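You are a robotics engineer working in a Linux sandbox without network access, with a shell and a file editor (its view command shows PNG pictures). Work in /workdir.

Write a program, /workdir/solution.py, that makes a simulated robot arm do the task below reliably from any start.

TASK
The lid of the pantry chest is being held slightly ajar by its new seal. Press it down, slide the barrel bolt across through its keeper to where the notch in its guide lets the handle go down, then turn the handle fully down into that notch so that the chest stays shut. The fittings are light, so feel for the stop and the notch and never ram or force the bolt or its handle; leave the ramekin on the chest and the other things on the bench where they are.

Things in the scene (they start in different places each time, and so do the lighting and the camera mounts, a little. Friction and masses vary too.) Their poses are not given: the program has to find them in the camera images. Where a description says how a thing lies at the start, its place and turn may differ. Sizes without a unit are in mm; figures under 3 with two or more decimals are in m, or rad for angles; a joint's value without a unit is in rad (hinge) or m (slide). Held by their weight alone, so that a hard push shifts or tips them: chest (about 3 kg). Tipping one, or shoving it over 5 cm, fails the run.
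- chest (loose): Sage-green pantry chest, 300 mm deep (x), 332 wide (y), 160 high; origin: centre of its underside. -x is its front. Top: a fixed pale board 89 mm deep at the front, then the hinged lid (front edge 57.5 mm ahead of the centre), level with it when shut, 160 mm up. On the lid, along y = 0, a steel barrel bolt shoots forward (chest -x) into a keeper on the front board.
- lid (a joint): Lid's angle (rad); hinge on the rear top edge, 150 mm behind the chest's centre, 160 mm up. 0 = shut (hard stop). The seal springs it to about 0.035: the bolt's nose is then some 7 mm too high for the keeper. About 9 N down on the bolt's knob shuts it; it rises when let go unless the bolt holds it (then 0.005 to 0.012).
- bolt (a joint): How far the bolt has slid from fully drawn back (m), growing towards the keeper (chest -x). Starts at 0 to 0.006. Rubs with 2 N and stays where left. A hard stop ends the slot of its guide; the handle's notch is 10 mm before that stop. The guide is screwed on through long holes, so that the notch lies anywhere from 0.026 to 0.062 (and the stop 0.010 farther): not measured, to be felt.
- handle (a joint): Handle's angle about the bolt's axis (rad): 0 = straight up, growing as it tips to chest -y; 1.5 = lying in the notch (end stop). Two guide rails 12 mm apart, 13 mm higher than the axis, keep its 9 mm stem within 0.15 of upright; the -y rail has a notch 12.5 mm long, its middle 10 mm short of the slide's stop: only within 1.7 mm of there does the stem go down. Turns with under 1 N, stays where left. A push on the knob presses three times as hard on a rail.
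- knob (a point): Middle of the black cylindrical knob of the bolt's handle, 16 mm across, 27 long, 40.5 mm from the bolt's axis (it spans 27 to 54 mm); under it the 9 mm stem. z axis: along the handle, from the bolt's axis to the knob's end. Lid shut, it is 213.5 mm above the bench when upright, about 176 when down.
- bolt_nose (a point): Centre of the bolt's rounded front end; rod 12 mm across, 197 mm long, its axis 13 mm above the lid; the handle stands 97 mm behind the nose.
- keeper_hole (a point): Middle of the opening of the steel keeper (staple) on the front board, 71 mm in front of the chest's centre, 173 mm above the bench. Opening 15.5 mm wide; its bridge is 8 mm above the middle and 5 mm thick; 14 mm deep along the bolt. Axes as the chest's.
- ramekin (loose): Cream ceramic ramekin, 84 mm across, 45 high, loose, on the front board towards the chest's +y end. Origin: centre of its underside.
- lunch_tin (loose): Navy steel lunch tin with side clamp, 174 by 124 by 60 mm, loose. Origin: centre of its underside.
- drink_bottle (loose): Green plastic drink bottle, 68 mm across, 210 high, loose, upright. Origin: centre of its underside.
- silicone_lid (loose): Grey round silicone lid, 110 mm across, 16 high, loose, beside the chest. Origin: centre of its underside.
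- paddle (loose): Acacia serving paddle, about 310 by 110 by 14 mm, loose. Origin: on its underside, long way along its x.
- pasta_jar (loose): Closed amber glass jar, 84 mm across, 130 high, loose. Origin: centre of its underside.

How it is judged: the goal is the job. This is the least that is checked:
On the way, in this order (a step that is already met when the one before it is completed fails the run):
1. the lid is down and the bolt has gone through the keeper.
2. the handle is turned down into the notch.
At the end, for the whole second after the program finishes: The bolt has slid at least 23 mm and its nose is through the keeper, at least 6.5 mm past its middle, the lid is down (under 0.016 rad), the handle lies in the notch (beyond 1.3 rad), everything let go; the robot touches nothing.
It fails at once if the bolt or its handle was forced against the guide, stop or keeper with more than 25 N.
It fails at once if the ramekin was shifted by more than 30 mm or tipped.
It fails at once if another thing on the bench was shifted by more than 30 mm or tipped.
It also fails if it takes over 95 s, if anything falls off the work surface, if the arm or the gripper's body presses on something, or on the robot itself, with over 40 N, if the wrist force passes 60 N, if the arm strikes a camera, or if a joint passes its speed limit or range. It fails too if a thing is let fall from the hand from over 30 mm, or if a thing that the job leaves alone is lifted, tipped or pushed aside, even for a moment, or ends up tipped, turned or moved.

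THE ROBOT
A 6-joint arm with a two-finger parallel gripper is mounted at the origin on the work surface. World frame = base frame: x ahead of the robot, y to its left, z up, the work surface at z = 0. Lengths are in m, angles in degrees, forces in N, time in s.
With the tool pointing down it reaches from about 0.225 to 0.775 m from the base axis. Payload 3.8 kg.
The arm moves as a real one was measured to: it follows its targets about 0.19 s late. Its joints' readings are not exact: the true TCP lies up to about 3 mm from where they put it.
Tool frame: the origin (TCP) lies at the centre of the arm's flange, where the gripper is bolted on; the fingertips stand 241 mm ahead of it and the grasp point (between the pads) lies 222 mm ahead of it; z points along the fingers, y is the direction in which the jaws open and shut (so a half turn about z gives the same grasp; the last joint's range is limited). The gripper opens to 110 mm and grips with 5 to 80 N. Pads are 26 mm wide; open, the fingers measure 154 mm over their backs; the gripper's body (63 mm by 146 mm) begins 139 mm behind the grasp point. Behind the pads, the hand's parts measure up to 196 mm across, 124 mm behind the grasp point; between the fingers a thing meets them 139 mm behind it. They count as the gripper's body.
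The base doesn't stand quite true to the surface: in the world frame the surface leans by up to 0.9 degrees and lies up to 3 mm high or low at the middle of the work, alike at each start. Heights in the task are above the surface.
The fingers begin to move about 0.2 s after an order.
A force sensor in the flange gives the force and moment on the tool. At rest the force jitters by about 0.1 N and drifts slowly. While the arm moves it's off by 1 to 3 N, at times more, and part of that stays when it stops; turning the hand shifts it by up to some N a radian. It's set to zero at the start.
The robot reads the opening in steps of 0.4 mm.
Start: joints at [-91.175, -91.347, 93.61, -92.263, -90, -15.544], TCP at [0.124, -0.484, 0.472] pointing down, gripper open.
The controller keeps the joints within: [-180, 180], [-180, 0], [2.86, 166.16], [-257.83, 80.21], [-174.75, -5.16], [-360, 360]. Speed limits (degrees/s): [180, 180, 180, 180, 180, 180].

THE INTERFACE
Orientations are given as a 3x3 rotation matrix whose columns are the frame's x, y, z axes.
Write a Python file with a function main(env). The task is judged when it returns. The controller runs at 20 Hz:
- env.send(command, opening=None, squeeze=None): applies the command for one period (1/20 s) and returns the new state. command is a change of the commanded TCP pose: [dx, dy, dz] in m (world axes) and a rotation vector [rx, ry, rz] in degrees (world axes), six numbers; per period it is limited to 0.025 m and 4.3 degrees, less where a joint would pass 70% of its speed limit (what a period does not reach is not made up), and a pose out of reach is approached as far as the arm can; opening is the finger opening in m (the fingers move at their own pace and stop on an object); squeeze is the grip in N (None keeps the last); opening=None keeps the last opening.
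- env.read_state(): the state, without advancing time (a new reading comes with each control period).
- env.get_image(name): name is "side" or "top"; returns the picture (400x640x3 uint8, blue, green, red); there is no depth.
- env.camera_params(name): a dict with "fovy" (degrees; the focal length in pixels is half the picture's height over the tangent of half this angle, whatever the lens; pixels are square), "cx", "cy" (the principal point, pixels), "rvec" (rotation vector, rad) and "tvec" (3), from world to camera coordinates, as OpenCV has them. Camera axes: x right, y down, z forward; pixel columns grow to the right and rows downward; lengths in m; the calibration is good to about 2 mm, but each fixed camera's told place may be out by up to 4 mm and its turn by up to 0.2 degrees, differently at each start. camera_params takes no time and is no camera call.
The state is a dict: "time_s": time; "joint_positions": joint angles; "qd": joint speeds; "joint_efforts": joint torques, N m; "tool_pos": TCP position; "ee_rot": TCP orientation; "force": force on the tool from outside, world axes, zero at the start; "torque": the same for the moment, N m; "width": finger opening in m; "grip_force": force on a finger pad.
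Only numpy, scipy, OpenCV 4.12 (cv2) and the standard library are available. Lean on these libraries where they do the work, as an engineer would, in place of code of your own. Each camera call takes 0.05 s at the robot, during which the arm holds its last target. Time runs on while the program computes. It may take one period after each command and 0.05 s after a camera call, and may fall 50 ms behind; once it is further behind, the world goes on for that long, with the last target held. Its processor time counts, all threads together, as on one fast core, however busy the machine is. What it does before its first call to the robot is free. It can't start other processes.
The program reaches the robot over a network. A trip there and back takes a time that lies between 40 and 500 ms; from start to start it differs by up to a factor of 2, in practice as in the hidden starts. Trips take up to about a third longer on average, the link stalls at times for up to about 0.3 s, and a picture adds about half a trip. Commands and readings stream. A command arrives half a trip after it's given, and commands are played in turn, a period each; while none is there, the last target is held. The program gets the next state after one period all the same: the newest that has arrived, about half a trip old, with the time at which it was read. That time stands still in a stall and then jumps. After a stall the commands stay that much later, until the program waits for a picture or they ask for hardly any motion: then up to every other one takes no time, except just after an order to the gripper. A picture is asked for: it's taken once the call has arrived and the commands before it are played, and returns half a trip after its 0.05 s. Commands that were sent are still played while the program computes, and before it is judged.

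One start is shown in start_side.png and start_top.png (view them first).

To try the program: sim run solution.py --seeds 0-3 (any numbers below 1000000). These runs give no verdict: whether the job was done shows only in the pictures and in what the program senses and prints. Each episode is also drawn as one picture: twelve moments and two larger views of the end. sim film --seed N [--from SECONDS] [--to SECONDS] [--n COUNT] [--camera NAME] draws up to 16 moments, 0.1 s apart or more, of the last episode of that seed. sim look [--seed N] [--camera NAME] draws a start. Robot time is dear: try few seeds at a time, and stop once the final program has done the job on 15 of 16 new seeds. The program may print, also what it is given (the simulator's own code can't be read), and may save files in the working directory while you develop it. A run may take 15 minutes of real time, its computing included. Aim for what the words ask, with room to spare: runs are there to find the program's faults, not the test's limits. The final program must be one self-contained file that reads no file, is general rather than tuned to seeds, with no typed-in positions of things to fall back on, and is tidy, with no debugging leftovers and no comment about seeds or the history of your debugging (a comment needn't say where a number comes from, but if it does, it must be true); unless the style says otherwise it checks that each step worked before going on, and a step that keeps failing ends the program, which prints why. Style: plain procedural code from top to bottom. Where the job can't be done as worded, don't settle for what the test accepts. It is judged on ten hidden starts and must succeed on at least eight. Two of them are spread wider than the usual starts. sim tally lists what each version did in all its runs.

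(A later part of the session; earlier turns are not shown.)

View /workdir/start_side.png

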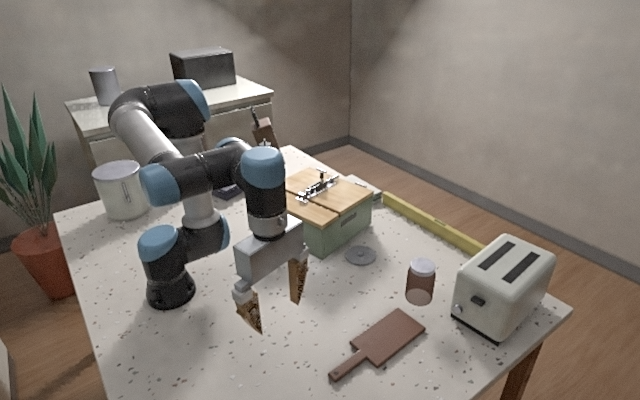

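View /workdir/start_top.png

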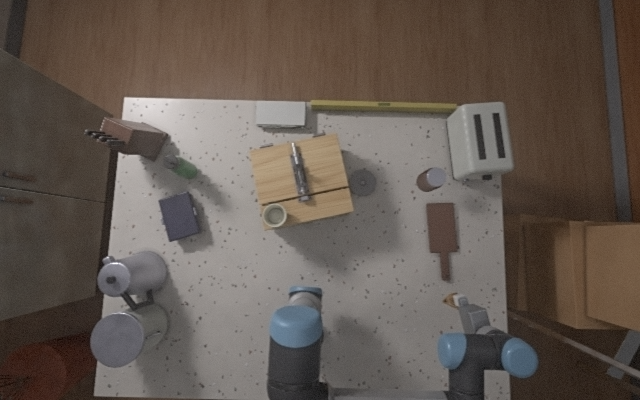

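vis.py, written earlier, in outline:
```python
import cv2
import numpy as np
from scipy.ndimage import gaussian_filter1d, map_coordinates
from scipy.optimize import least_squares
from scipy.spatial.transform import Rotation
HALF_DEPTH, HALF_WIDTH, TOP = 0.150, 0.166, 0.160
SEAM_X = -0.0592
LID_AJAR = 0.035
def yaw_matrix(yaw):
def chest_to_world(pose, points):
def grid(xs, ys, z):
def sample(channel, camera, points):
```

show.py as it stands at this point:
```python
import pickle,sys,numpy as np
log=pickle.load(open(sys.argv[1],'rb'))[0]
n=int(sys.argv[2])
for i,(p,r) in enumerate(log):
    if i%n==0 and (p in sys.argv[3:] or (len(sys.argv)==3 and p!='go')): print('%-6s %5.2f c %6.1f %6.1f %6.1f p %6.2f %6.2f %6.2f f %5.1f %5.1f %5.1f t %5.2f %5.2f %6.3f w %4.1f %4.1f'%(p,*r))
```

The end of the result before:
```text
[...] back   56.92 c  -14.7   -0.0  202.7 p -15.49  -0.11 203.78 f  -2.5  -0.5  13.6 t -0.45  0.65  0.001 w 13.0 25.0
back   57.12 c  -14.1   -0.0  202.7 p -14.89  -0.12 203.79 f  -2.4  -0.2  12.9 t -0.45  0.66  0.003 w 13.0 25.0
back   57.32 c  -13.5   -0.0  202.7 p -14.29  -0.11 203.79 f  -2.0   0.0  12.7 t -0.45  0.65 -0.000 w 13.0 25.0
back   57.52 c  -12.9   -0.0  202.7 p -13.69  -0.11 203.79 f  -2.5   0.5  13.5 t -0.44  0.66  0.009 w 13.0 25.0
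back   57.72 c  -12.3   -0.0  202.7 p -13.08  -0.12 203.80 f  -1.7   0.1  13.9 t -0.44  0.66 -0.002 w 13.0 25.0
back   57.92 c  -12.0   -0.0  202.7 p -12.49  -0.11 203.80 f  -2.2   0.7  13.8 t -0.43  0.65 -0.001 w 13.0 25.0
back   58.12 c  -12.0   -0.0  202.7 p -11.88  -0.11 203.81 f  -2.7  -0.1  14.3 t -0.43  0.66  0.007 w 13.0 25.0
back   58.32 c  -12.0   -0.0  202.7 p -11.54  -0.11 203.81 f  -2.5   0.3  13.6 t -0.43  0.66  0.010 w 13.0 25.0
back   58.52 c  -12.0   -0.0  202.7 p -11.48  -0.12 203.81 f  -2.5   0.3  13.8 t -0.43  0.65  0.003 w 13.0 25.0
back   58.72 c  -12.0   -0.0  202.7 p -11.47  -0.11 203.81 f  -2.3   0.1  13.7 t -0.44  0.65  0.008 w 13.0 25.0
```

```bash
cd /workdir; cat > im.py <<'E'
import pickle,sys,cv2,numpy as np
from vis import *
log,ims,pose,cam=pickle.load(open(sys.argv[1],'rb'))
p=Rotation.from_rotvec(cam['rvec']).apply(chest_to_world(pose,[0.02,0,.21]))+cam['tvec']
u,v=(p[:2]/p[2]*407+[cam['cx'],cam['cy']]).astype(int)
o=[cv2.resize(i[v-35:v+30,u-45:u+45],None,fx=9,fy=9,interpolation=cv2.INTER_CUBIC) for i in ims.values()]
cv2.imwrite('d/z.png',np.vstack([np.hstack(o[:2]),np.hstack(o[2:4])]))
E
python3 im.py d/exp_501.pkl
```

View /workdir/d/z.png

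View /workdir/pics/film_3_1.png

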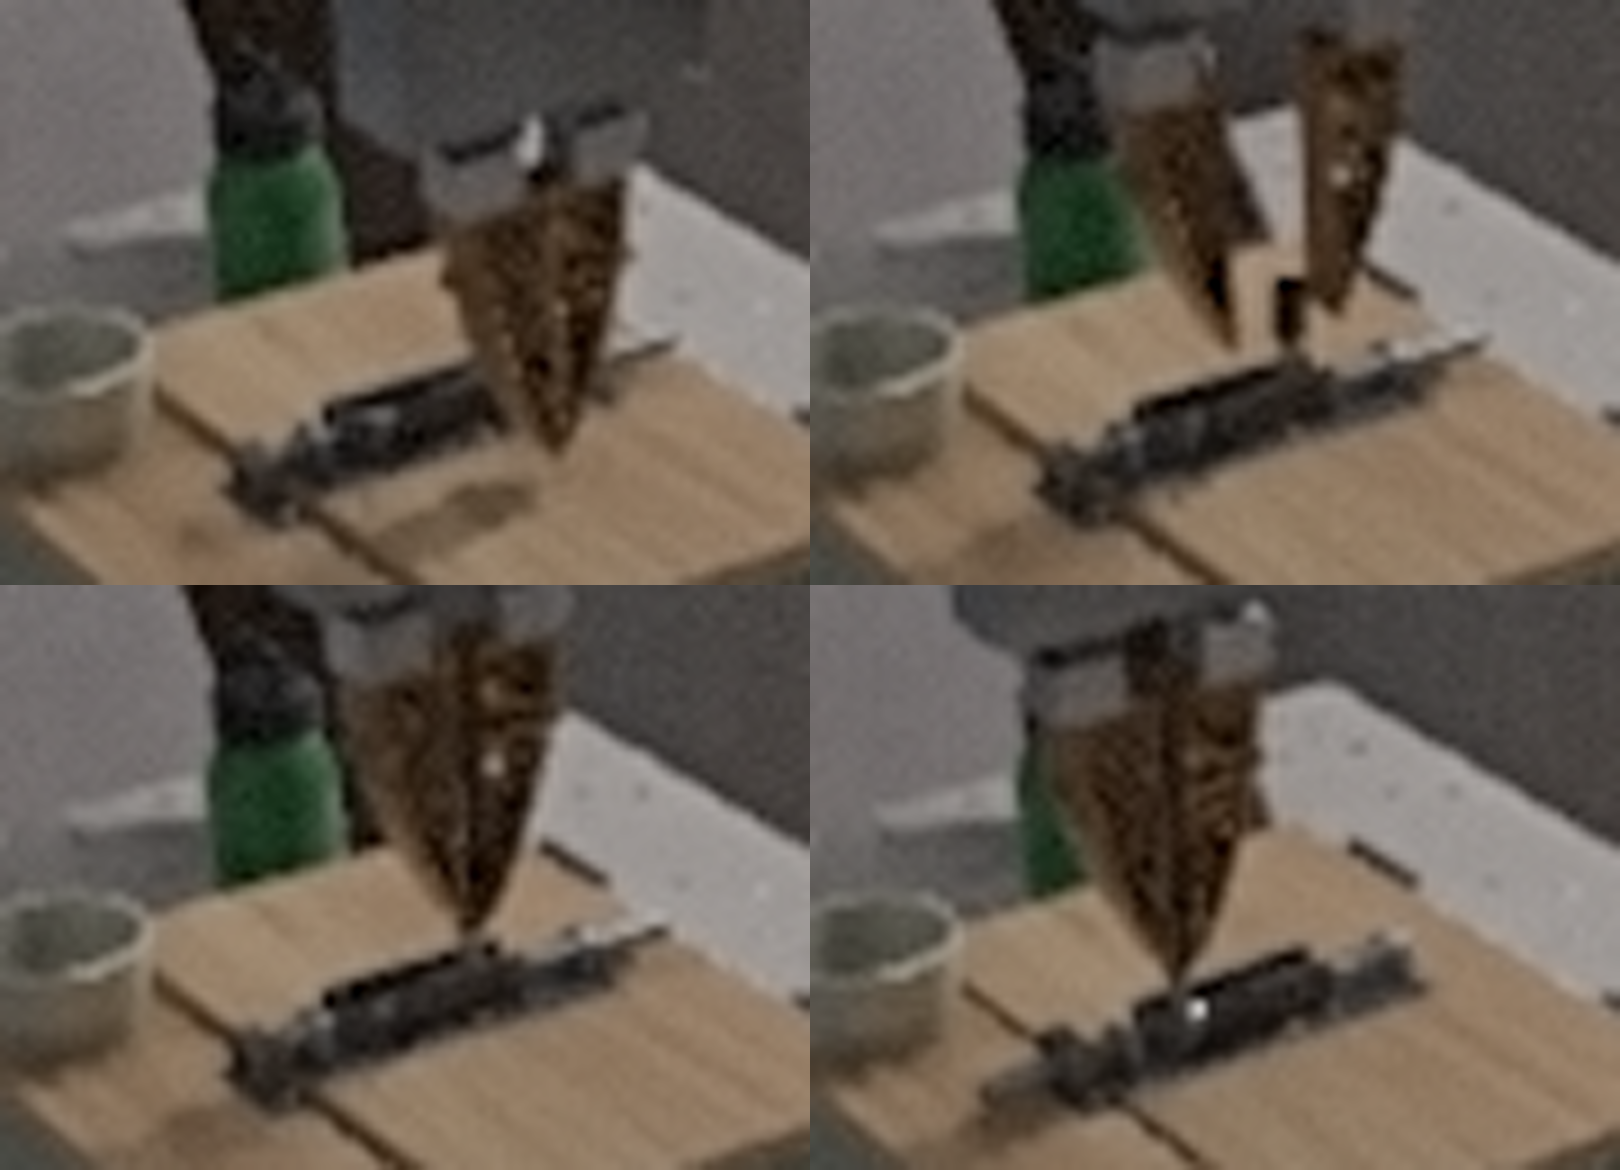

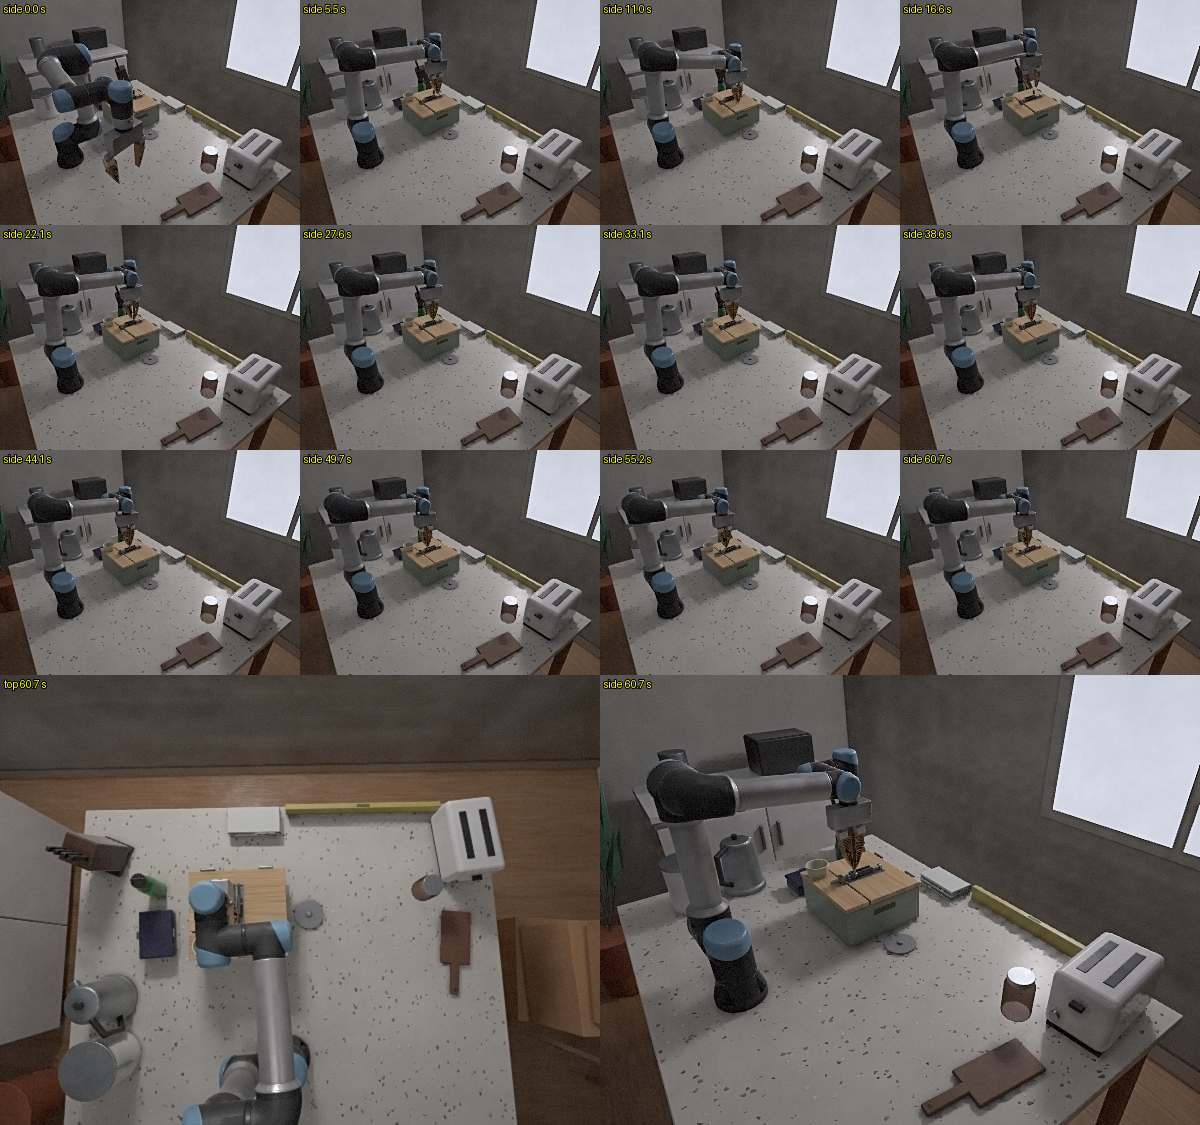

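```bash
cd /workdir; cat > solution.py <<'E'
"""Press the pantry chest's lid shut, shoot its bolt and turn the handle into the notch.

The top camera finds the chest; the lid's height, the knob, the stop and the notch
are found by touch. The jaws hold the knob along the bolt, so that they drive the
slide directly and let the knob pivot between the pads when the handle turns.

Positions are those of the fingertips in the chest's frame (m); angles are in rad.
"""
import cv2
import numpy as np
from scipy.ndimage import gaussian_filter1d, map_coordinates
from scipy.optimize import least_squares
from scipy.spatial.transform import Rotation

X, Y, Z = np.eye(3)
STILL = np.zeros(3)
TRIES = 3

# Robot
PERIOD = 0.05
FINGER_LENGTH = 0.241
MOMENT_ARM = 0.335        # wrist moment read per newton sideways at the fingertips
LIGHT_GRIP, FIRM_GRIP = 5.0, 25.0
JAWS_ACROSS_BOLT = np.column_stack([X, -Y, -Z])
JAWS_ALONG_BOLT = np.column_stack([Y, X, -Z])

# Chest
HALF_DEPTH, HALF_WIDTH, TOP = 0.150, 0.166, 0.160
SEAM_X = -0.059
LID_AJAR = 0.035
AXIS_HEIGHT = 0.013       # bolt's axis above the lid
KNOB_X = 0.042            # bolt drawn back
KNOB_RADIUS = 0.0405      # knob's middle from the bolt's axis
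KNOB_WIDTH = 0.0146       # jaw reading with both pads just touching the knob
NOTCH_BEFORE_STOP = 0.010
HANDLE_DOWN = 1.5

# Grasp
CLEAR_OPENING = 0.046
GRASP_HEIGHT = 0.050      # fingertips above the lid
PIVOT_HEIGHT = 0.009      # the knob pivots this far above the fingertips


def yaw_matrix(yaw):
    return Rotation.from_euler("z", yaw).as_matrix()


def chest_to_world(pose, points):
    """Place chest-frame points in the world; pose is (x, y, yaw)."""
    return np.asarray(points) @ yaw_matrix(pose[2]).T + [pose[0], pose[1], 0.0]


def grid(xs, ys, z):
    return np.stack(np.meshgrid(xs, ys, [z]), axis=-1)[:, :, 0]


def sample(channel, camera, points):
    """Values of a one-channel picture at the given world points."""
    focal = channel.shape[0] / 2 / np.tan(np.radians(camera["fovy"]) / 2)
    seen = points @ Rotation.from_rotvec(camera["rvec"]).as_matrix().T + camera["tvec"]
    cols = camera["cx"] + focal * seen[..., 0] / seen[..., 2]
    rows = camera["cy"] + focal * seen[..., 1] / seen[..., 2]
    return map_coordinates(channel, [rows, cols], order=1, mode="nearest")


def match_chest(grey, warmth, camera):
    """Rough pose: the best wood-coloured rectangle, turned to put the dark seam in front."""
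    cell = 0.006
    xs, ys = np.arange(0.05, 1.05, cell), np.arange(-0.7, 0.7, cell)
    tint = sample(warmth / (grey + 1), camera, grid(xs, ys, TOP))
    wood = (tint > np.percentile(tint, 30) + 0.18).astype(np.float32)
    span = np.arange(-42, 43) * cell
    matches = []
    for yaw in np.radians(np.arange(-90, 90, 3)):
        local = np.abs(grid(span, span, 0) @ yaw_matrix(yaw))
        outside = np.maximum(local[..., 0] - HALF_DEPTH, local[..., 1] - HALF_WIDTH)
        template = (-np.sign(outside) * (np.abs(outside) < 0.03)).astype(np.float32)
        _, score, _, (col, row) = cv2.minMaxLoc(cv2.matchTemplate(wood, template, cv2.TM_CCORR))
        matches.append((score, xs[col] - span[0], ys[row] - span[0], yaw))
    _, x, y, yaw = max(matches)

    poses = [(x, y, yaw + quarter * np.pi / 2) for quarter in (-1, 0, 1, 2)]
    seam = grid(SEAM_X + np.linspace(-0.012, 0.012, 17), np.linspace(-0.15, 0.15, 31), TOP)
    shades = [np.median(sample(grey, camera, chest_to_world(p, seam)).min(axis=1)) for p in poses]
    return poses[np.argmin(shades)]


def fit_outline(warmth, camera, pose):
    """Refine the pose on the edges of the wooden top. Returns it and the median misfit."""
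    spread = np.linspace(-0.9, 0.9, 40)
    rim = np.array([(s * HALF_DEPTH, t * HALF_WIDTH, TOP) for s in (-1, 1) for t in spread]
                   + [(t * HALF_DEPTH, s * HALF_WIDTH, TOP) for s in (-1, 1) for t in spread])
    rim[:, 2] += (rim[:, 0] > SEAM_X) * LID_AJAR * (HALF_DEPTH - rim[:, 0])
    normals = np.repeat([-X, X, -Y, Y], len(spread), axis=0)
    offsets = np.linspace(-0.015, 0.015, 121)

    def misfit(guess, edges):
        gaps = (edges - chest_to_world(guess, rim)) @ yaw_matrix(guess[2])
        return (gaps * normals).sum(axis=1) - guess[3]

    for _ in range(2):
        lines = chest_to_world(pose, rim[:, None] + offsets[:, None] * normals[:, None])
        slope = gaussian_filter1d(sample(warmth, camera, lines), 10, axis=1, order=1)
        edges = lines[np.arange(len(rim)), slope.argmin(axis=1)]
        fit = least_squares(misfit, [*pose, 0.0], args=(edges,), loss="cauchy", f_scale=0.001)
        pose = fit.x[:3]
    return pose, np.median(np.abs(fit.fun))


def find_chest(env):
    camera = env.camera_params("top")
    for _ in range(TRIES):
        image = env.get_image("top").astype(np.float32)
        warmth = image[..., 2] - image[..., 0]
        pose, misfit = fit_outline(warmth, camera, match_chest(image.mean(axis=2), warmth, camera))
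        if misfit < 0.002:
            return pose
    raise RuntimeError("the chest was not found in the top picture")


def fingertips(arm):
    world = arm["state"]["tool_pos"] + FINGER_LENGTH * arm["state"]["ee_rot"][:, 2]
    return (world - chest_to_world(arm["pose"], STILL)) @ arm["axes"]


def step(arm, shift=STILL, turn=STILL, **gripper):
    """Run one control period and record the force on the fingertips.

    The sideways parts come from the moment, which motion disturbs far less.
    """
    state = arm["env"].send(np.r_[arm["axes"] @ shift, turn], **gripper)
    arm["fresh"] = state["time_s"] > arm["state"]["time_s"]
    arm["state"] = state
    arm["target"] = arm["target"] + shift
    moment = state["torque"] @ arm["axes"] / MOMENT_ARM
    arm["readings"].append([-moment[1], moment[0], state["force"][2]])


def force(arm, count=2):
    """Force on the fingertips in the chest's axes, averaged over the latest readings."""
    return np.mean(arm["readings"][-count:], axis=0) - arm["bias"]


def wait(arm, seconds, **gripper):
    for _ in range(round(seconds / PERIOD)):
        step(arm, **gripper)
        while not arm["fresh"]:
            step(arm)


def tare(arm):
    """Let the free hand come to rest and zero the force there."""
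    wait(arm, 1.0)
    arm["bias"] = arm["bias"] + force(arm, 5)


def move(arm, goal, seconds, jaws=None, **gripper):
    """Move smoothly in a straight line, turning the hand to `jaws` if given."""
    shift, turn = goal - arm["target"], STILL
    if jaws is not None:
        rotation = arm["axes"] @ jaws
        turn = Rotation.from_matrix(rotation @ arm["rotation"].T).as_rotvec(degrees=True)
        arm["rotation"] = rotation
    phase = np.linspace(0, 1, round(seconds / PERIOD) + 1)
    for share in np.diff(phase ** 2 * (3 - 2 * phase)):
        step(arm, shift * share, turn * share, **gripper)


def feel(arm, direction, speed, distance, limit):
    """Creep along `direction` until it resists with `limit` N. Returns whether it did."""
    end = arm["target"] @ direction + distance
    while arm["target"] @ direction < end:
        if -force(arm) @ direction > limit:
            return True
        step(arm, direction * speed * PERIOD * arm["fresh"])
    return False


def give_way(arm, seconds, axes, wanted=STILL):
    """Yield along the flagged axes until the force there is the wanted one."""
    for _ in range(round(seconds / PERIOD)):
        velocity = np.clip((force(arm) - wanted) * [2e-4, 2e-4, 1.3e-4], -0.002, 0.002)
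        step(arm, velocity * axes * PERIOD * arm["fresh"])


def measure_lid(arm):
    """Press the lid shut beside the bolt with closed fingers and return its height."""
    spot = np.array([0.0, -0.06, TOP])
    move(arm, arm["target"] + 0.06 * Z, 0.5, opening=0.0, squeeze=FIRM_GRIP)
    move(arm, spot + 0.12 * Z, 2.4, JAWS_ACROSS_BOLT)
    move(arm, spot + 0.017 * Z, 1.0)
    tare(arm)
    feel(arm, -Z, 0.006, 0.027, 2.5)
    if not feel(arm, -Z, 0.002, arm["target"][2] - TOP + 0.014, 9.0):
        raise RuntimeError("the lid was not felt where the camera saw it")
    height = fingertips(arm)[2]
    if abs(height - TOP) > 0.011:
        raise RuntimeError("the fingers met something that is not at the lid's height")
    move(arm, spot + 0.09 * Z, 0.8)
    return height


def centre_on_knob(arm, axis):
    """Close the jaws along `axis` until a pad touches the knob, then centre them on it.

    Returns where along `axis` the knob stood before the pad nudged it.
    """
    tare(arm)
    for opening in np.arange(CLEAR_OPENING, 0.006, -0.008 * PERIOD):
        wait(arm, PERIOD, opening=opening, squeeze=LIGHT_GRIP)
        push = force(arm, 1) @ axis
        if abs(push) > 0.15 or arm["state"]["grip_force"] > 1.0:
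            break
    else:
        raise RuntimeError("the knob is not between the jaws")
    found = arm["target"] @ axis + np.sign(push) * (arm["state"]["width"] - KNOB_WIDTH) / 2
    wait(arm, 0.3)
    offset = np.sign(push) * max(opening - KNOB_WIDTH, 0.0) / 2
    move(arm, arm["target"] + offset * axis, 0.5)
    return found


def grasp_knob(arm, lid):
    """Feel for the knob across and along the bolt and grip it. Returns the bolt's y."""
    grasp = np.array([KNOB_X, 0.0, lid + GRASP_HEIGHT + LID_AJAR * (HALF_DEPTH - KNOB_X)])
    move(arm, grasp + 0.035 * Z, 0.8, opening=CLEAR_OPENING)
    move(arm, grasp, 1.0)
    bolt_y = centre_on_knob(arm, Y)
    wait(arm, 0.5, opening=CLEAR_OPENING)
    move(arm, arm["target"] - 0.002 * X, 1.7, JAWS_ALONG_BOLT)
    centre_on_knob(arm, X)
    wait(arm, 0.8, opening=0.0)
    wait(arm, 0.7, squeeze=FIRM_GRIP)
    check_grip(arm)
    return bolt_y


def check_grip(arm):
    if abs(arm["state"]["width"] - KNOB_WIDTH) > 0.004:
        raise RuntimeError("the knob is not held between the pads")


def shoot_bolt(arm):
    """Press the lid down and slide the bolt to its stop. Returns the knob's x there."""
    start = fingertips(arm)[0]
    if not feel(arm, -Z, 0.002, 0.009, 10.0):
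        raise RuntimeError("the lid did not go down")
    wait(arm, 0.4)
    if not feel(arm, -X, 0.0025, 0.08, 4.0):
        raise RuntimeError("no stop")
    stop = fingertips(arm)[0]
    print("travel", start - stop)
    return stop


def turn_handle(arm, lid, bolt_y, stop):
    goal = arm["target"].copy()
    goal[0] = stop + NOTCH_BEFORE_STOP + 0.0004
    move(arm, goal, 1.5)
    give_way(arm, 2.0, Z)
    wait(arm, 0.6, squeeze=LIGHT_GRIP)
    centre = np.array([0.0, bolt_y, lid + AXIS_HEIGHT - PIVOT_HEIGHT + 0.001])
    _, dy, dz = arm["target"] - centre
    angle, radius = np.arctan2(-dy, dz), np.hypot(dy, dz)
    print("angle", angle, radius)
    while angle < 1.6:
        tangent = -np.cos(angle) * Y - np.sin(angle) * Z
        speed = 0.0015 if angle < 0.25 else 0.008 if angle < 1.35 else 0.001
        if -force(arm) @ tangent > 5:
            break
        length = speed * PERIOD * arm["fresh"]
        step(arm, tangent * length + X * force(arm)[0] * 2e-4 * PERIOD)
        angle += length / radius
    print("end", angle)
    wait(arm, 1.0)


def main(env):
    try:
        pose = find_chest(env)
        state = env.read_state()
        arm = {"env": env, "pose": pose, "axes": yaw_matrix(pose[2]), "state": state,
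               "rotation": state["ee_rot"], "fresh": True, "readings": [], "bias": STILL}
        arm["target"] = fingertips(arm)
        lid = measure_lid(arm)
        bolt_y = grasp_knob(arm, lid)
        stop = shoot_bolt(arm)
        turn_handle(arm, lid, bolt_y, stop)
        wait(arm, 0.8, opening=0.035)
        move(arm, arm["target"] + 0.1 * Z, 1.2)
        wait(arm, 0.5)
    except RuntimeError as failure:
        print("Stopped:", failure)
E
cat > harness.py <<'E'

import pickle as _pk
_log=[];_ph=['go'];_ims={};_A={}
_step=step
def step(arm,*a,**k):
    _step(arm,*a,**k); s=arm['state']; _A['arm']=arm
    _log.append((_ph[-1],np.r_[s['time_s'],arm['target']*1e3,fingertips(arm)*1e3,force(arm,1),(s['force']@arm['axes'])[:2],s['torque'][2],s['width']*1e3,s['grip_force']]))
def _wrap(n):
    f=globals()[n]
    def g(arm,*a,**k):
        _ph.append(n[:5]); i=len(_log); r=None
        try:
            r=f(arm,*a,**k); return r
        finally:
            _ph.pop(); L=np.array([x[1] for x in _log[i:]] or [np.zeros(15)])
            print('  [%s] t %.1f ret %s tip %s Fmin %s Fmax %s'%(n,L[-1,0],None if r is None else np.round(np.array(r,float),4),L[-1,4:7].round(1),L[:,7:10].min(0).round(1),L[:,7:10].max(0).round(1)))
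    globals()[n]=g
for _n in 'measure_lid centre_on_knob grasp_knob shoot_bolt turn_handle find_notch lower_handle'.split():
    if _n in globals(): _wrap(_n)
_main=main
def main(env):
    _main(env)
    p=_A['arm']['pose']
    for c in ('side','top'): _ims[c]=(env.get_image(c),env.camera_params(c))
    fn='d/r_%d_%d.pkl'%(round(p[0]*1e3),round(p[1]*1e3)); print(fn,p.round(3))
    _pk.dump((_log,_ims,p),open(fn,'wb'))
E
cat solution.py harness.py > dev.py; sim run dev.py --seeds 1; f=$(ls -t d/r_*|head -1); python3 show.py $f 3 centr;  python3 show.py $f 5 turn_
```

```text
seed 1: ran (85.31 s)
  peaks (forces smoothed over 0.04 s; joint_speed as a share of its limit): {'wrist_N': 15.67, 'joint_speed': 0.69}
  printed:
      [measure_lid] t 9.7 ret 0.16 tip [ -4.5 -67.5 199.2] Fmin [-5.3 -0.4 -2.5] Fmax [ 0.2  0.5 15. ]
      [centre_on_knob] t 17.3 ret 0.002 tip [ 37.3  -7.3 214. ] Fmin [-0.1 -0.  -1.3] Fmax [0.  1.1 0.5]
      [centre_on_knob] t 23.2 ret 0.0503 tip [ 36.3  -7.3 214. ] Fmin [-0.  -0.1 -1.2] Fmax [2.  0.2 0.5]
      [grasp_knob] t 24.7 ret 0.002 tip [ 43.5  -7.3 213.9] Fmin [-0.3 -0.2 -1.8] Fmax [2.  1.1 0.7]
    travel 0.06332191450258706
      [shoot_bolt] t 54.3 ret -0.0198 tip [-19.8  -7.4 209. ] Fmin [-2.  -0.5 -0.2] Fmax [ 4.6  0.1 15.8]
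    angle 0.04205958964817815 0.04477112489496083
    end 1.5447022004344082
      [turn_handle] t 80.5 ret None tip [-10.7 -50.3 166.9] Fmin [-2.  -1.1  1.3] Fmax [ 9.5  3.3 13.7]
    d/r_501_171.pkl [0.501 0.171 0.026]
seed 1 drawn, picture: /workdir/pics/film_4_1.png
1 run
centr  11.61 c   42.0   -0.0  213.8 p  37.30  -7.43 223.39 f  -0.0   0.0  -1.0 t -6.21  2.20  0.007 w 45.8  0.0
centr  11.76 c   42.0   -0.0  213.8 p  37.28  -7.44 217.73 f  -0.0   0.0  -1.3 t -5.34  2.39  0.016 w 45.8  0.0
centr  11.91 c   42.0   -0.0  213.8 p  37.25  -7.43 214.88 f  -0.0  -0.0  -0.8 t -5.47  1.80  0.002 w 45.8  0.0
centr  12.06 c   42.0   -0.0  213.8 p  37.28  -7.44 214.16 f  -0.0  -0.0  -0.3 t -5.48  1.51 -0.002 w 45.8  0.0
centr  12.21 c   42.0   -0.0  213.8 p  37.29  -7.43 214.01 f  -0.0   0.0  -0.5 t -5.50  1.62 -0.006 w 45.8  0.0
centr  12.36 c   42.0   -0.0  213.8 p  37.29  -7.43 213.98 f  -0.0  -0.0  -0.4 t -5.38  1.66  0.001 w 45.8  0.0
centr  12.51 c   42.0   -0.0  213.8 p  37.28  -7.44 213.97 f  -0.0  -0.0  -0.3 t -5.45  1.43  0.002 w 45.8  0.0
centr  12.66 c   42.0   -0.0  213.8 p  37.28  -7.43 213.97 f   0.0  -0.0   0.0 t -5.72  1.47 -0.002 w 45.8  0.0
centr  12.81 c   42.0   -0.0  213.8 p  37.28  -7.44 213.96 f   0.0   0.0   0.1 t -5.54  1.64  0.004 w 45.8  0.0
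centr  12.96 c   42.0   -0.0  213.8 p  37.29  -7.43 213.97 f   0.0  -0.0   0.2 t -5.47  1.43 -0.001 w 45.8  0.0
centr  13.11 c   42.0   -0.0  213.8 p  37.29  -7.44 213.97 f   0.0   0.0   0.2 t -5.55  1.56  0.000 w 45.4  0.0
centr  13.26 c   42.0   -0.0  213.8 p  37.28  -7.44 213.97 f  -0.0  -0.0   0.1 t -5.59  1.57 -0.002 w 44.2  0.0
centr  13.41 c   42.0   -0.0  213.8 p  37.29  -7.44 213.97 f  -0.0  -0.0   0.0 t -5.56  1.37 -0.002 w 43.1  0.0
centr  13.56 c   42.0   -0.0  213.8 p  37.29  -7.44 213.97 f   0.0  -0.0   0.2 t -5.47  1.57  0.002 w 41.9  0.0
centr  13.71 c   42.0   -0.0  213.8 p  37.29  -7.44 213.97 f  -0.0   0.0   0.1 t -5.48  1.44 -0.001 w 40.7  0.0
centr  13.86 c   42.0   -0.0  213.8 p  37.28  -7.44 213.97 f  -0.0  -0.0  -0.0 t -5.44  1.74  0.011 w 39.5  0.0
centr  14.01 c   42.0   -0.0  213.8 p  37.28  -7.43 213.96 f  -0.0   0.0  -0.0 t -5.42  1.59 -0.002 w 38.3  0.0
centr  14.16 c   42.0   -0.0  213.8 p  37.28  -7.44 213.96 f  -0.0   0.0   0.2 t -5.46  1.67  0.001 w 37.1  0.0
centr  14.31 c   42.0   -0.0  213.8 p  37.28  -7.44 213.96 f  -0.0   0.0   0.2 t -5.31  1.70  0.002 w 35.9  0.0
centr  14.46 c   42.0   -0.0  213.8 p  37.29  -7.44 213.97 f   0.0   0.0  -0.2 t -5.53  1.59  0.003 w 34.8  0.0
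centr  14.61 c   42.0   -0.0  213.8 p  37.29  -7.44 213.97 f   0.0   0.0   0.2 t -5.74  1.59  0.003 w 33.6  0.0
centr  14.76 c   42.0   -0.0  213.8 p  37.29  -7.43 213.97 f   0.0   0.0  -0.1 t -5.50  1.85  0.001 w 32.4  0.0
centr  14.91 c   42.0   -0.0  213.8 p  37.28  -7.44 213.97 f  -0.0   0.0   0.1 t -5.61  1.59 -0.002 w 31.2  0.0
centr  15.06 c   42.0   -0.0  213.8 p  37.29  -7.44 213.97 f   0.0   0.0  -0.1 t -5.27  1.63  0.000 w 30.0  0.0
centr  15.21 c   42.0   -0.0  213.8 p  37.28  -7.44 213.96 f  -0.0  -0.0   0.0 t -5.60  1.48 -0.003 w 28.8  0.0
centr  15.36 c   42.0   -0.0  213.8 p  37.29  -7.44 213.96 f   0.0   0.0  -0.0 t -5.52  1.63 -0.002 w 27.7  0.0
centr  15.51 c   42.0   -0.0  213.8 p  37.29  -7.44 213.97 f  -0.0   0.0   0.1 t -5.56  1.73  0.004 w 26.1  0.0
centr  15.66 c   42.0   -0.0  213.8 p  37.28  -7.43 213.97 f  -0.0   0.0   0.0 t -5.41  1.59 -0.002 w 24.9  0.0
centr  15.81 c   42.0   -0.0  213.8 p  37.28  -7.43 213.96 f  -0.0   0.0   0.1 t -5.42  1.77 -0.000 w 23.7  0.0
centr  15.96 c   42.0   -0.0  213.8 p  37.28  -7.44 213.97 f  -0.0   0.0   0.1 t -5.79  1.57  0.005 w 22.5  0.0
centr  16.11 c   42.0   -0.0  213.8 p  37.28  -7.43 213.97 f  -0.0   0.0   0.0 t -5.67  1.24 -0.006 w 21.3  0.0
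centr  16.26 c   42.0   -0.0  213.8 p  37.28  -7.44 213.97 f  -0.0   0.0   0.0 t -5.62  1.45 -0.002 w 20.1  0.0
centr  16.41 c   42.0   -0.0  213.8 p  37.29  -7.43 213.97 f  -0.0   0.0   0.2 t -5.76  1.53 -0.001 w 19.0  0.0
centr  16.56 c   42.0   -0.0  213.8 p  37.28  -7.35 213.97 f  -0.0   0.7  -0.3 t -5.71  2.43  0.006 w 17.8  0.4
centr  16.71 c   42.0   -0.0  213.8 p  37.27  -7.33 213.97 f  -0.0   0.7  -0.0 t -5.79  2.54  0.009 w 16.6  0.4
centr  16.86 c   42.0    0.0  213.8 p  37.28  -7.32 213.98 f  -0.1   0.9   0.1 t -5.92  2.76  0.010 w 15.4  0.9
centr  17.01 c   42.0    0.1  213.8 p  37.27  -7.28 213.98 f  -0.1   1.1   0.2 t -6.06  2.72  0.012 w 15.0  2.0
centr  17.16 c   42.0    0.1  213.8 p  37.27  -7.28 213.98 f  -0.1   1.1   0.4 t -5.96  2.74  0.013 w 15.0  2.1
centr  19.56 c   40.0    0.1  213.8 p  35.50  -7.34 213.97 f   0.0   0.0  -0.3 t -0.63 -0.35  0.014 w 45.8  0.0
centr  19.71 c   40.0    0.1  213.8 p  35.37  -7.33 213.97 f   0.0  -0.0  -0.7 t -0.66 -0.74  0.011 w 45.8  0.0
centr  19.86 c   40.0    0.1  213.8 p  35.31  -7.34 213.97 f   0.0  -0.1  -1.2 t -0.14 -0.74  0.005 w 45.8  0.0
centr  20.01 c   40.0    0.1  213.8 p  35.29  -7.34 213.97 f   0.0  -0.0  -0.7 t -0.12 -0.11  0.005 w 45.8  0.0
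centr  20.16 c   40.0    0.1  213.8 p  35.28  -7.34 213.96 f   0.0  -0.0  -0.7 t -0.35  0.07  0.001 w 45.8  0.0
centr  20.31 c   40.0    0.1  213.8 p  35.29  -7.33 213.97 f   0.0  -0.0  -0.9 t -0.42 -0.20  0.013 w 45.8  0.0
centr  20.46 c   40.0    0.1  213.8 p  35.28  -7.34 213.97 f   0.0  -0.0  -0.9 t -0.38 -0.17  0.008 w 45.8  0.0
centr  20.61 c   40.0    0.1  213.8 p  35.29  -7.34 213.97 f  -0.0  -0.0  -0.1 t -0.48 -0.24  0.001 w 45.8  0.0
centr  20.76 c   40.0    0.1  213.8 p  35.29  -7.34 213.96 f   0.0   0.0   0.2 t -0.45 -0.28  0.011 w 45.8  0.0
centr  20.91 c   40.0    0.1  213.8 p  35.29  -7.33 213.97 f  -0.0  -0.0   0.0 t -0.47 -0.43  0.002 w 45.8  0.0
centr  21.06 c   40.0    0.1  213.8 p  35.29  -7.34 213.96 f   0.0  -0.0   0.2 t -0.42 -0.29  0.007 w 45.4  0.0
centr  21.21 c   40.0    0.1  213.8 p  35.29  -7.34 213.96 f   0.0  -0.0   0.3 t -0.33 -0.40  0.002 w 44.2  0.0
centr  21.36 c   40.0    0.1  213.8 p  35.29  -7.33 213.96 f   0.0  -0.0  -0.1 t -0.36 -0.21  0.002 w 43.1  0.0
centr  21.51 c   40.0    0.1  213.8 p  35.29  -7.34 213.97 f  -0.0  -0.0   0.1 t -0.41 -0.45  0.005 w 41.9  0.0
centr  21.66 c   40.0    0.1  213.8 p  35.29  -7.34 213.96 f  -0.0   0.0   0.0 t -0.41 -0.27 -0.000 w 40.7  0.0
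centr  21.81 c   40.0    0.1  213.8 p  35.29  -7.34 213.97 f  -0.0   0.0   0.3 t -0.34 -0.61  0.007 w 39.5  0.0
centr  21.96 c   40.0    0.1  213.8 p  35.29  -7.34 213.96 f   0.0  -0.0   0.1 t -0.40 -0.39  0.008 w 38.3  0.0
centr  22.11 c   40.0    0.1  213.8 p  35.28  -7.34 213.97 f   0.0   0.0   0.0 t -0.39 -0.26  0.003 w 37.1  0.0
centr  22.26 c   40.0    0.1  213.8 p  35.29  -7.34 213.97 f   0.0  -0.0   0.1 t -0.29 -0.12  0.003 w 35.9  0.0
centr  22.41 c   40.0    0.1  213.8 p  35.32  -7.34 213.98 f   0.5   0.0  -0.0 t  0.02 -0.19  0.010 w 34.8  0.3
centr  22.56 c   40.0    0.1  213.8 p  35.44  -7.34 213.99 f   1.8   0.1  -0.0 t  1.51 -0.44  0.010 w 33.6  0.9
centr  22.71 c   40.2    0.1  213.8 p  35.48  -7.35 214.00 f   2.0   0.2  -0.4 t  1.48  0.19  0.013 w 32.4  1.0
centr  22.86 c   42.9    0.1  213.8 p  35.49  -7.34 213.99 f   2.0   0.2  -0.0 t  1.53  0.24  0.007 w 31.2  1.0
centr  23.01 c   46.5    0.1  213.8 p  35.51  -7.35 214.00 f   1.9   0.2  -0.1 t  1.47  0.23  0.017 w 31.2  1.0
centr  23.16 c   48.3    0.1  213.8 p  36.28  -7.34 213.99 f   0.1   0.0   0.5 t -0.40 -0.20  0.019 w 31.2  0.1
turn_  54.36 c  -17.2    0.1  207.7 p -19.84  -7.41 208.96 f   5.2  -0.3   9.4 t  4.64 -0.41  0.009 w 12.6 25.0
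turn_  54.61 c  -16.4    0.1  207.7 p -20.14  -7.42 208.99 f   8.7  -0.0   7.5 t  7.58 -0.43  0.017 w 12.6 25.0
turn_  54.86 c  -14.8    0.1  207.7 p -20.17  -7.43 208.99 f   8.5  -0.0   7.7 t  8.16 -0.21  0.007 w 12.6 25.0
turn_  55.11 c  -12.9    0.1  207.7 p -19.71  -7.44 208.92 f   2.1  -0.6  10.8 t  1.74 -0.38  0.005 w 12.6 25.0
turn_  55.36 c  -11.1    0.1  207.7 p -18.53  -7.45 208.89 f  -1.9  -1.1  13.1 t -2.30 -0.94  0.009 w 12.6 25.0
turn_  55.61 c   -9.8    0.1  207.7 p -16.62  -7.45 208.90 f  -1.9  -1.1  13.2 t -2.85 -0.64  0.009 w 12.6 25.0
turn_  55.86 c   -9.4    0.1  207.8 p -14.93  -7.45 208.91 f  -1.9  -1.1  13.3 t -2.99 -0.75  0.014 w 12.6 25.0
turn_  56.11 c   -9.4    0.1  208.2 p -13.85  -7.45 208.92 f  -1.9  -1.1  13.5 t -2.53 -0.73  0.010 w 12.6 25.0
turn_  56.36 c   -9.4    0.1  208.7 p -13.68  -7.44 209.01 f  -1.6  -1.0  11.5 t -2.46 -0.15  0.016 w 12.6 25.0
turn_  56.61 c   -9.4    0.1  209.0 p -13.73  -7.45 209.16 f  -0.4  -0.9   7.2 t -0.84 -0.60  0.007 w 12.6 25.0
turn_  56.86 c   -9.4    0.1  209.2 p -13.74  -7.45 209.37 f   0.6  -0.8   5.4 t -0.40 -0.35  0.012 w 12.6 25.0
turn_  57.11 c   -9.4    0.1  209.4 p -13.70  -7.45 209.65 f   1.1  -0.8   4.8 t  0.20 -0.12  0.017 w 12.6 25.0
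turn_  57.36 c   -9.4    0.1  209.5 p -13.67  -7.45 209.84 f   1.5  -0.7   4.5 t  0.73  0.02  0.010 w 12.6 25.0
turn_  57.61 c   -9.4    0.1  209.7 p -13.64  -7.44 209.99 f   1.9  -0.7   4.4 t  1.09  0.29  0.014 w 12.6 25.0
turn_  57.86 c   -9.4    0.1  209.8 p -13.62  -7.45 210.13 f   2.1  -0.6   4.4 t  1.69  0.58  0.012 w 12.6 25.0
turn_  58.11 c   -9.4    0.1  209.8 p -13.67  -7.42 210.23 f   1.7  -0.4   3.7 t  1.07  0.46  0.013 w 13.8  5.0
turn_  58.36 c   -9.4    0.1  209.8 p -13.68  -7.42 210.27 f   2.0  -0.4   3.6 t  1.33  0.66  0.014 w 13.8  5.0
turn_  58.61 c   -9.3   -0.2  209.8 p -13.68  -7.42 210.27 f   2.0  -0.4   3.6 t  1.55  0.53  0.016 w 13.8  5.0
turn_  58.86 c   -9.2   -0.6  209.7 p -13.67  -7.46 210.27 f   1.9  -0.0   3.2 t  1.74  0.88  0.014 w 13.8  5.0
turn_  59.11 c   -9.1   -0.9  209.7 p -13.63  -7.68 210.24 f   1.5   0.5   3.1 t  0.77  0.92  0.017 w 13.8  5.0
turn_  59.36 c   -9.0   -1.3  209.7 p -13.58  -8.04 210.22 f   1.0   0.6   3.7 t  0.48  1.18  0.017 w 13.8  5.0
turn_  59.61 c   -9.0   -1.7  209.7 p -13.54  -8.40 210.18 f   0.6   0.6   3.5 t  0.46  1.27  0.010 w 13.8  5.0
turn_  59.86 c   -9.0   -2.1  209.6 p -13.52  -8.77 210.14 f   0.3   0.6   3.2 t -0.08  1.14  0.011 w 13.8  5.0
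turn_  60.11 c   -9.0   -2.4  209.6 p -13.49  -9.14 210.12 f   0.1   0.7   3.0 t -0.78  0.91  0.016 w 13.8  5.0
turn_  60.36 c   -8.9   -2.8  209.6 p -13.48  -9.51 210.08 f   0.1   0.7   3.6 t -0.67  0.63  0.014 w 13.8  5.0
turn_  60.61 c   -8.9   -3.2  209.5 p -13.47  -9.88 210.05 f   0.0   0.7   3.1 t -1.31  0.64  0.018 w 13.8  5.0
turn_  60.86 c   -8.9   -3.6  209.5 p -13.47 -10.25 210.00 f  -0.0   0.8   3.3 t -0.95  0.56  0.018 w 13.8  5.0
turn_  61.11 c   -8.9   -3.9  209.4 p -13.46 -10.62 209.96 f  -0.0   0.8   3.6 t -1.08  0.88  0.020 w 13.8  5.0
turn_  61.36 c   -8.9   -4.3  209.4 p -13.46 -10.98 209.91 f   0.0   0.8   3.4 t -1.24  0.47  0.017 w 13.8  5.0
turn_  61.61 c   -8.9   -4.7  209.3 p -13.46 -11.34 209.87 f   0.0   0.9   3.9 t -1.00  0.62  0.018 w 13.8  5.0
turn_  61.86 c   -8.9   -5.0  209.3 p -13.46 -11.71 209.81 f   0.1   1.0   4.4 t -0.83  0.94  0.015 w 13.8  5.0
turn_  62.11 c   -8.9   -5.4  209.2 p -13.46 -12.07 209.76 f   0.0   1.1   4.2 t -0.78  0.88  0.011 w 13.8  5.0
turn_  62.36 c   -8.9   -5.8  209.1 p -13.46 -12.43 209.70 f   0.1   1.2   3.8 t -0.40  1.19  0.011 w 13.8  5.0
turn_  62.61 c   -8.9   -6.2  209.1 p -13.46 -12.79 209.64 f   0.1   1.3   3.8 t -0.20  1.26  0.006 w 13.8  5.0
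turn_  62.86 c   -8.9   -6.5  209.0 p -13.45 -13.14 209.58 f   0.1   1.4   3.8 t -0.07  1.06  0.001 w 13.8  5.0
turn_  63.11 c   -8.9   -6.9  208.9 p -13.46 -13.49 209.51 f   0.1   1.5   3.3 t  0.12  1.07 -0.001 w 13.8  5.0
turn_  63.36 c   -8.9   -7.3  208.9 p -13.45 -13.84 209.44 f   0.1   1.6   3.3 t  0.46  1.42 -0.007 w 13.8  5.0
turn_  63.61 c   -8.9   -7.6  208.8 p -13.45 -14.21 209.36 f   0.1   1.6   3.5 t  0.42  1.46 -0.007 w 13.8  5.0
turn_  63.86 c   -8.9   -8.0  208.7 p -13.44 -14.56 209.30 f   0.1   1.8   3.6 t  0.58  1.77 -0.004 w 13.8  5.0
turn_  64.11 c   -8.9   -8.4  208.6 p -13.44 -14.92 209.21 f   0.2   1.7   3.2 t  0.73  1.82 -0.007 w 13.8  5.0
turn_  64.36 c   -8.9   -8.7  208.5 p -13.43 -15.27 209.12 f   0.2   1.9   4.0 t  0.04  1.69  0.003 w 13.8  5.0
turn_  64.61 c   -8.9   -9.1  208.4 p -13.43 -15.61 209.04 f   0.2   2.1   4.8 t -0.01  1.53  0.006 w 13.8  5.0
turn_  64.86 c   -8.9  -10.7  208.0 p -13.42 -15.97 208.95 f   0.2   2.1   4.5 t -0.18  2.22  0.002 w 13.8  5.0
turn_  65.11 c   -8.9  -12.6  207.4 p -13.40 -16.63 208.78 f   0.3   2.3   3.9 t -0.04  2.80  0.000 w 13.8  5.0
turn_  65.36 c   -8.8  -14.5  206.7 p -13.29 -18.33 208.32 f   1.4   2.5   3.6 t  1.63  2.77 -0.005 w 13.8  5.0
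turn_  65.61 c   -8.8  -16.3  205.9 p -13.16 -20.14 207.74 f   2.7   3.3   3.4 t  1.93  3.77  0.018 w 13.8  5.0
turn_  65.86 c   -8.6  -18.1  205.1 p -12.79 -22.03 207.11 f   5.9   3.2   2.4 t  4.62  3.06  0.024 w 14.2  5.0
turn_  66.11 c   -8.2  -19.9  204.2 p -12.47 -23.95 206.38 f   7.8   2.8   1.7 t  7.40  2.21  0.010 w 14.6  5.0
turn_  66.36 c   -7.8  -21.6  203.1 p -12.15 -25.81 205.53 f   8.3   2.4   2.1 t  7.76  2.11  0.006 w 14.6  5.0
turn_  66.61 c   -7.4  -23.3  202.1 p -11.87 -27.61 204.57 f   7.6   2.0   2.1 t  6.94  2.48  0.008 w 14.6  5.0
turn_  66.86 c   -7.1  -25.0  200.9 p -11.56 -29.38 203.51 f   6.4   1.6   1.9 t  5.61  1.85  0.002 w 14.2  5.0
turn_  67.11 c   -6.8  -26.5  199.7 p -11.30 -31.08 202.38 f   5.1   1.1   3.0 t  4.37  1.23  0.010 w 14.2  5.0
turn_  67.36 c   -6.5  -28.1  198.4 p -11.09 -32.74 201.16 f   3.9   0.8   3.0 t  3.36  0.28 -0.008 w 14.2  5.0
turn_  67.61 c   -6.4  -29.5  197.0 p -10.92 -34.33 199.88 f   2.8   0.6   3.3 t  1.81  0.30  0.002 w 14.2  5.0
turn_  67.86 c   -6.2  -30.9  195.6 p -10.80 -35.85 198.52 f   2.0   0.5   4.1 t  1.58  0.51  0.002 w 14.2  5.0
turn_  68.11 c   -6.1  -32.2  194.1 p -10.71 -37.30 197.10 f   1.3   0.4   3.5 t  1.35  0.44 -0.003 w 14.2  5.0
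turn_  68.36 c   -6.1  -33.5  192.5 p -10.66 -38.68 195.62 f   0.9   0.3   3.7 t  0.61  0.66 -0.003 w 14.2  5.0
turn_  68.61 c   -6.0  -34.7  190.9 p -10.62 -39.99 194.09 f   0.6   0.3   3.2 t  0.29  0.28 -0.000 w 14.2  5.0
turn_  68.86 c   -6.0  -35.8  189.3 p -10.60 -41.24 192.50 f   0.3   0.3   3.3 t -1.18 -0.34  0.013 w 14.2  5.0
turn_  69.11 c   -6.0  -36.9  187.6 p -10.58 -42.41 190.87 f   0.3   0.3   3.4 t  0.10 -0.68 -0.013 w 14.2  5.0
turn_  69.36 c   -6.0  -37.8  185.8 p -10.58 -43.51 189.19 f   0.2   0.3   3.8 t -1.17 -0.84 -0.005 w 14.2  5.0
turn_  69.61 c   -6.0  -38.7  184.0 p -10.58 -44.53 187.45 f   0.1   0.3   2.9 t -0.57 -0.05 -0.002 w 14.2  5.0
turn_  69.86 c   -6.0  -39.5  182.2 p -10.58 -45.48 185.68 f   0.1   0.4   2.5 t -0.63  0.02  0.001 w 14.2  5.0
turn_  70.11 c   -6.0  -40.3  180.3 p -10.58 -46.35 183.88 f   0.0   0.3   2.7 t -0.43 -0.42 -0.012 w 14.2  5.0
turn_  70.36 c   -6.0  -40.9  178.5 p -10.58 -47.13 182.03 f   0.0   0.3   2.2 t -0.73 -0.11 -0.005 w 14.2  5.0
turn_  70.61 c   -6.0  -41.5  176.5 p -10.58 -47.85 180.16 f  -0.0   0.3   2.3 t -0.30  0.14 -0.006 w 14.2  5.0
turn_  70.86 c   -6.0  -41.9  174.9 p -10.59 -48.48 178.25 f  -0.0   0.3   2.2 t -0.36  0.01 -0.010 w 14.2  5.0
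turn_  71.11 c   -6.0  -41.9  174.7 p -10.60 -49.01 176.32 f  -0.0   0.3   2.9 t -0.37 -0.06 -0.009 w 14.2  5.0
turn_  71.36 c   -6.0  -42.0  174.4 p -10.60 -49.28 175.24 f  -0.0   0.2   1.9 t -0.71 -0.14 -0.007 w 14.2  5.0
turn_  71.61 c   -6.0  -42.0  174.2 p -10.60 -49.36 174.92 f  -0.1   0.2   1.7 t -0.28 -0.23 -0.012 w 14.2  5.0
turn_  71.86 c   -6.0  -42.1  174.0 p -10.60 -49.41 174.66 f  -0.0   0.2   2.0 t  0.35 -0.15 -0.018 w 14.2  5.0
turn_  72.11 c   -6.0  -42.1  173.7 p -10.60 -49.46 174.42 f  -0.1   0.3   2.1 t  0.07  0.29 -0.016 w 14.2  5.0
turn_  72.36 c   -6.0  -42.2  173.5 p -10.60 -49.51 174.18 f  -0.1   0.3   2.6 t -0.41  0.10 -0.017 w 14.2  5.0
turn_  72.61 c   -6.0  -42.2  173.2 p -10.60 -49.56 173.93 f  -0.0   0.2   2.8 t  0.07  0.12 -0.014 w 14.2  5.0
turn_  72.86 c   -6.0  -42.3  173.0 p -10.61 -49.61 173.68 f  -0.0   0.3   3.2 t -0.03  0.13 -0.015 w 14.2  5.0
turn_  73.11 c   -6.0  -42.3  172.7 p -10.62 -49.65 173.43 f  -0.0   0.3   3.5 t -0.28 -0.06 -0.017 w 14.2  5.0
turn_  73.36 c   -6.0  -42.3  172.5 p -10.61 -49.70 173.19 f   0.0   0.2   2.9 t -0.53 -0.25 -0.014 w 14.2  5.0
turn_  73.61 c   -6.0  -42.4  172.2 p -10.61 -49.74 172.95 f  -0.0   0.2   2.9 t -0.69  0.27 -0.015 w 14.2  5.0
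turn_  73.86 c   -6.0  -42.4  172.0 p -10.61 -49.79 172.70 f  -0.0   0.2   2.0 t -0.18 -0.15 -0.014 w 14.2  5.0
turn_  74.11 c   -6.0  -42.5  171.7 p -10.61 -49.83 172.45 f  -0.0   0.2   2.6 t -0.02  0.05 -0.018 w 14.2  5.0
turn_  74.36 c   -6.0  -42.5  171.5 p -10.61 -49.87 172.21 f  -0.0   0.2   2.5 t -0.13 -0.06 -0.012 w 14.2  5.0
turn_  74.61 c   -6.0  -42.5  171.2 p -10.61 -49.90 171.95 f  -0.0   0.1   2.3 t -0.29 -0.14 -0.015 w 14.2  5.0
turn_  74.86 c   -6.0  -42.6  171.0 p -10.61 -49.94 171.71 f  -0.0   0.2   2.6 t -0.51 -0.10 -0.013 w 14.2  5.0
turn_  75.11 c   -6.0  -42.6  170.7 p -10.61 -49.98 171.47 f  -0.1   0.2   2.6 t -0.59 -0.11 -0.006 w 14.2  5.0
turn_  75.36 c   -6.0  -42.6  170.5 p -10.61 -50.01 171.21 f  -0.0   0.1   2.3 t -0.11 -0.09 -0.008 w 14.2  5.0
turn_  75.61 c   -6.0  -42.7  170.3 p -10.61 -50.05 170.97 f  -0.0   0.2   3.1 t -0.16  0.10 -0.016 w 14.2  5.0
turn_  75.86 c   -6.0  -42.7  170.0 p -10.62 -50.07 170.72 f  -0.0   0.2   2.9 t -0.31  0.45 -0.012 w 14.2  5.0
turn_  76.11 c   -6.0  -42.7  169.8 p -10.61 -50.11 170.48 f  -0.0   0.1   2.8 t -0.44  0.10 -0.011 w 14.2  5.0
turn_  76.36 c   -6.0  -42.7  169.5 p -10.62 -50.13 170.22 f  -0.0   0.1   2.4 t -0.43 -0.22 -0.010 w 14.2  5.0
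turn_  76.61 c   -6.0  -42.8  169.3 p -10.62 -50.16 169.98 f  -0.0   0.1   2.4 t -0.04 -0.48 -0.023 w 14.2  5.0
turn_  76.86 c   -6.0  -42.8  169.0 p -10.62 -50.19 169.72 f  -0.0   0.1   2.5 t  0.04 -0.77 -0.020 w 14.2  5.0
turn_  77.11 c   -6.0  -42.8  168.8 p -10.62 -50.21 169.48 f  -0.0   0.1   2.6 t -0.38 -0.17 -0.013 w 14.2  5.0
turn_  77.36 c   -6.0  -42.8  168.5 p -10.62 -50.24 169.23 f  -0.0   0.1   2.9 t -0.32  0.08 -0.011 w 14.2  5.0
turn_  77.61 c   -6.0  -42.8  168.3 p -10.62 -50.26 168.97 f  -0.0   0.1   3.0 t -0.60 -0.53 -0.007 w 14.2  5.0
turn_  77.86 c   -6.0  -42.9  168.0 p -10.61 -50.27 168.75 f  -0.2   0.1   3.0 t -0.86 -0.47 -0.002 w 14.2  5.0
turn_  78.11 c   -6.0  -42.9  167.8 p -10.58 -50.28 168.58 f  -0.5   0.1   3.7 t -1.28 -0.70  0.002 w 14.2  5.0
turn_  78.36 c   -6.1  -42.9  167.5 p -10.58 -50.30 168.36 f  -0.6   0.2   4.3 t -1.29 -0.47 -0.008 w 14.2  5.0
turn_  78.61 c   -6.1  -42.9  167.3 p -10.59 -50.30 168.13 f  -0.7   0.2   4.4 t -1.21 -0.33 -0.004 w 14.2  5.0
turn_  78.86 c   -6.1  -42.9  167.0 p -10.61 -50.31 167.89 f  -0.7   0.2   4.5 t -1.17 -0.46 -0.006 w 14.2  5.0
turn_  79.11 c   -6.2  -42.9  166.8 p -10.63 -50.32 167.66 f  -0.7   0.3   4.6 t -0.84 -0.04 -0.017 w 14.2  5.0
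turn_  79.36 c   -6.2  -42.9  166.5 p -10.65 -50.33 167.43 f  -0.6   0.3   4.8 t -0.43 -0.01 -0.016 w 14.2  5.0
turn_  79.61 c   -6.2  -42.9  166.4 p -10.67 -50.33 167.20 f  -0.7   0.3   5.1 t -0.77  0.02 -0.013 w 14.2  5.0
turn_  79.86 c   -6.2  -42.9  166.4 p -10.69 -50.34 166.97 f  -0.7   0.4   5.5 t -0.84  0.02 -0.011 w 14.2  5.0
turn_  80.11 c   -6.2  -42.9  166.4 p -10.70 -50.33 166.89 f  -0.7   0.4   5.7 t -0.99  0.29 -0.013 w 14.2  5.0
turn_  80.36 c   -6.2  -42.9  166.4 p -10.70 -50.33 166.88 f  -0.6   0.4   5.4 t -1.10  0.28 -0.010 w 14.2  5.0
```

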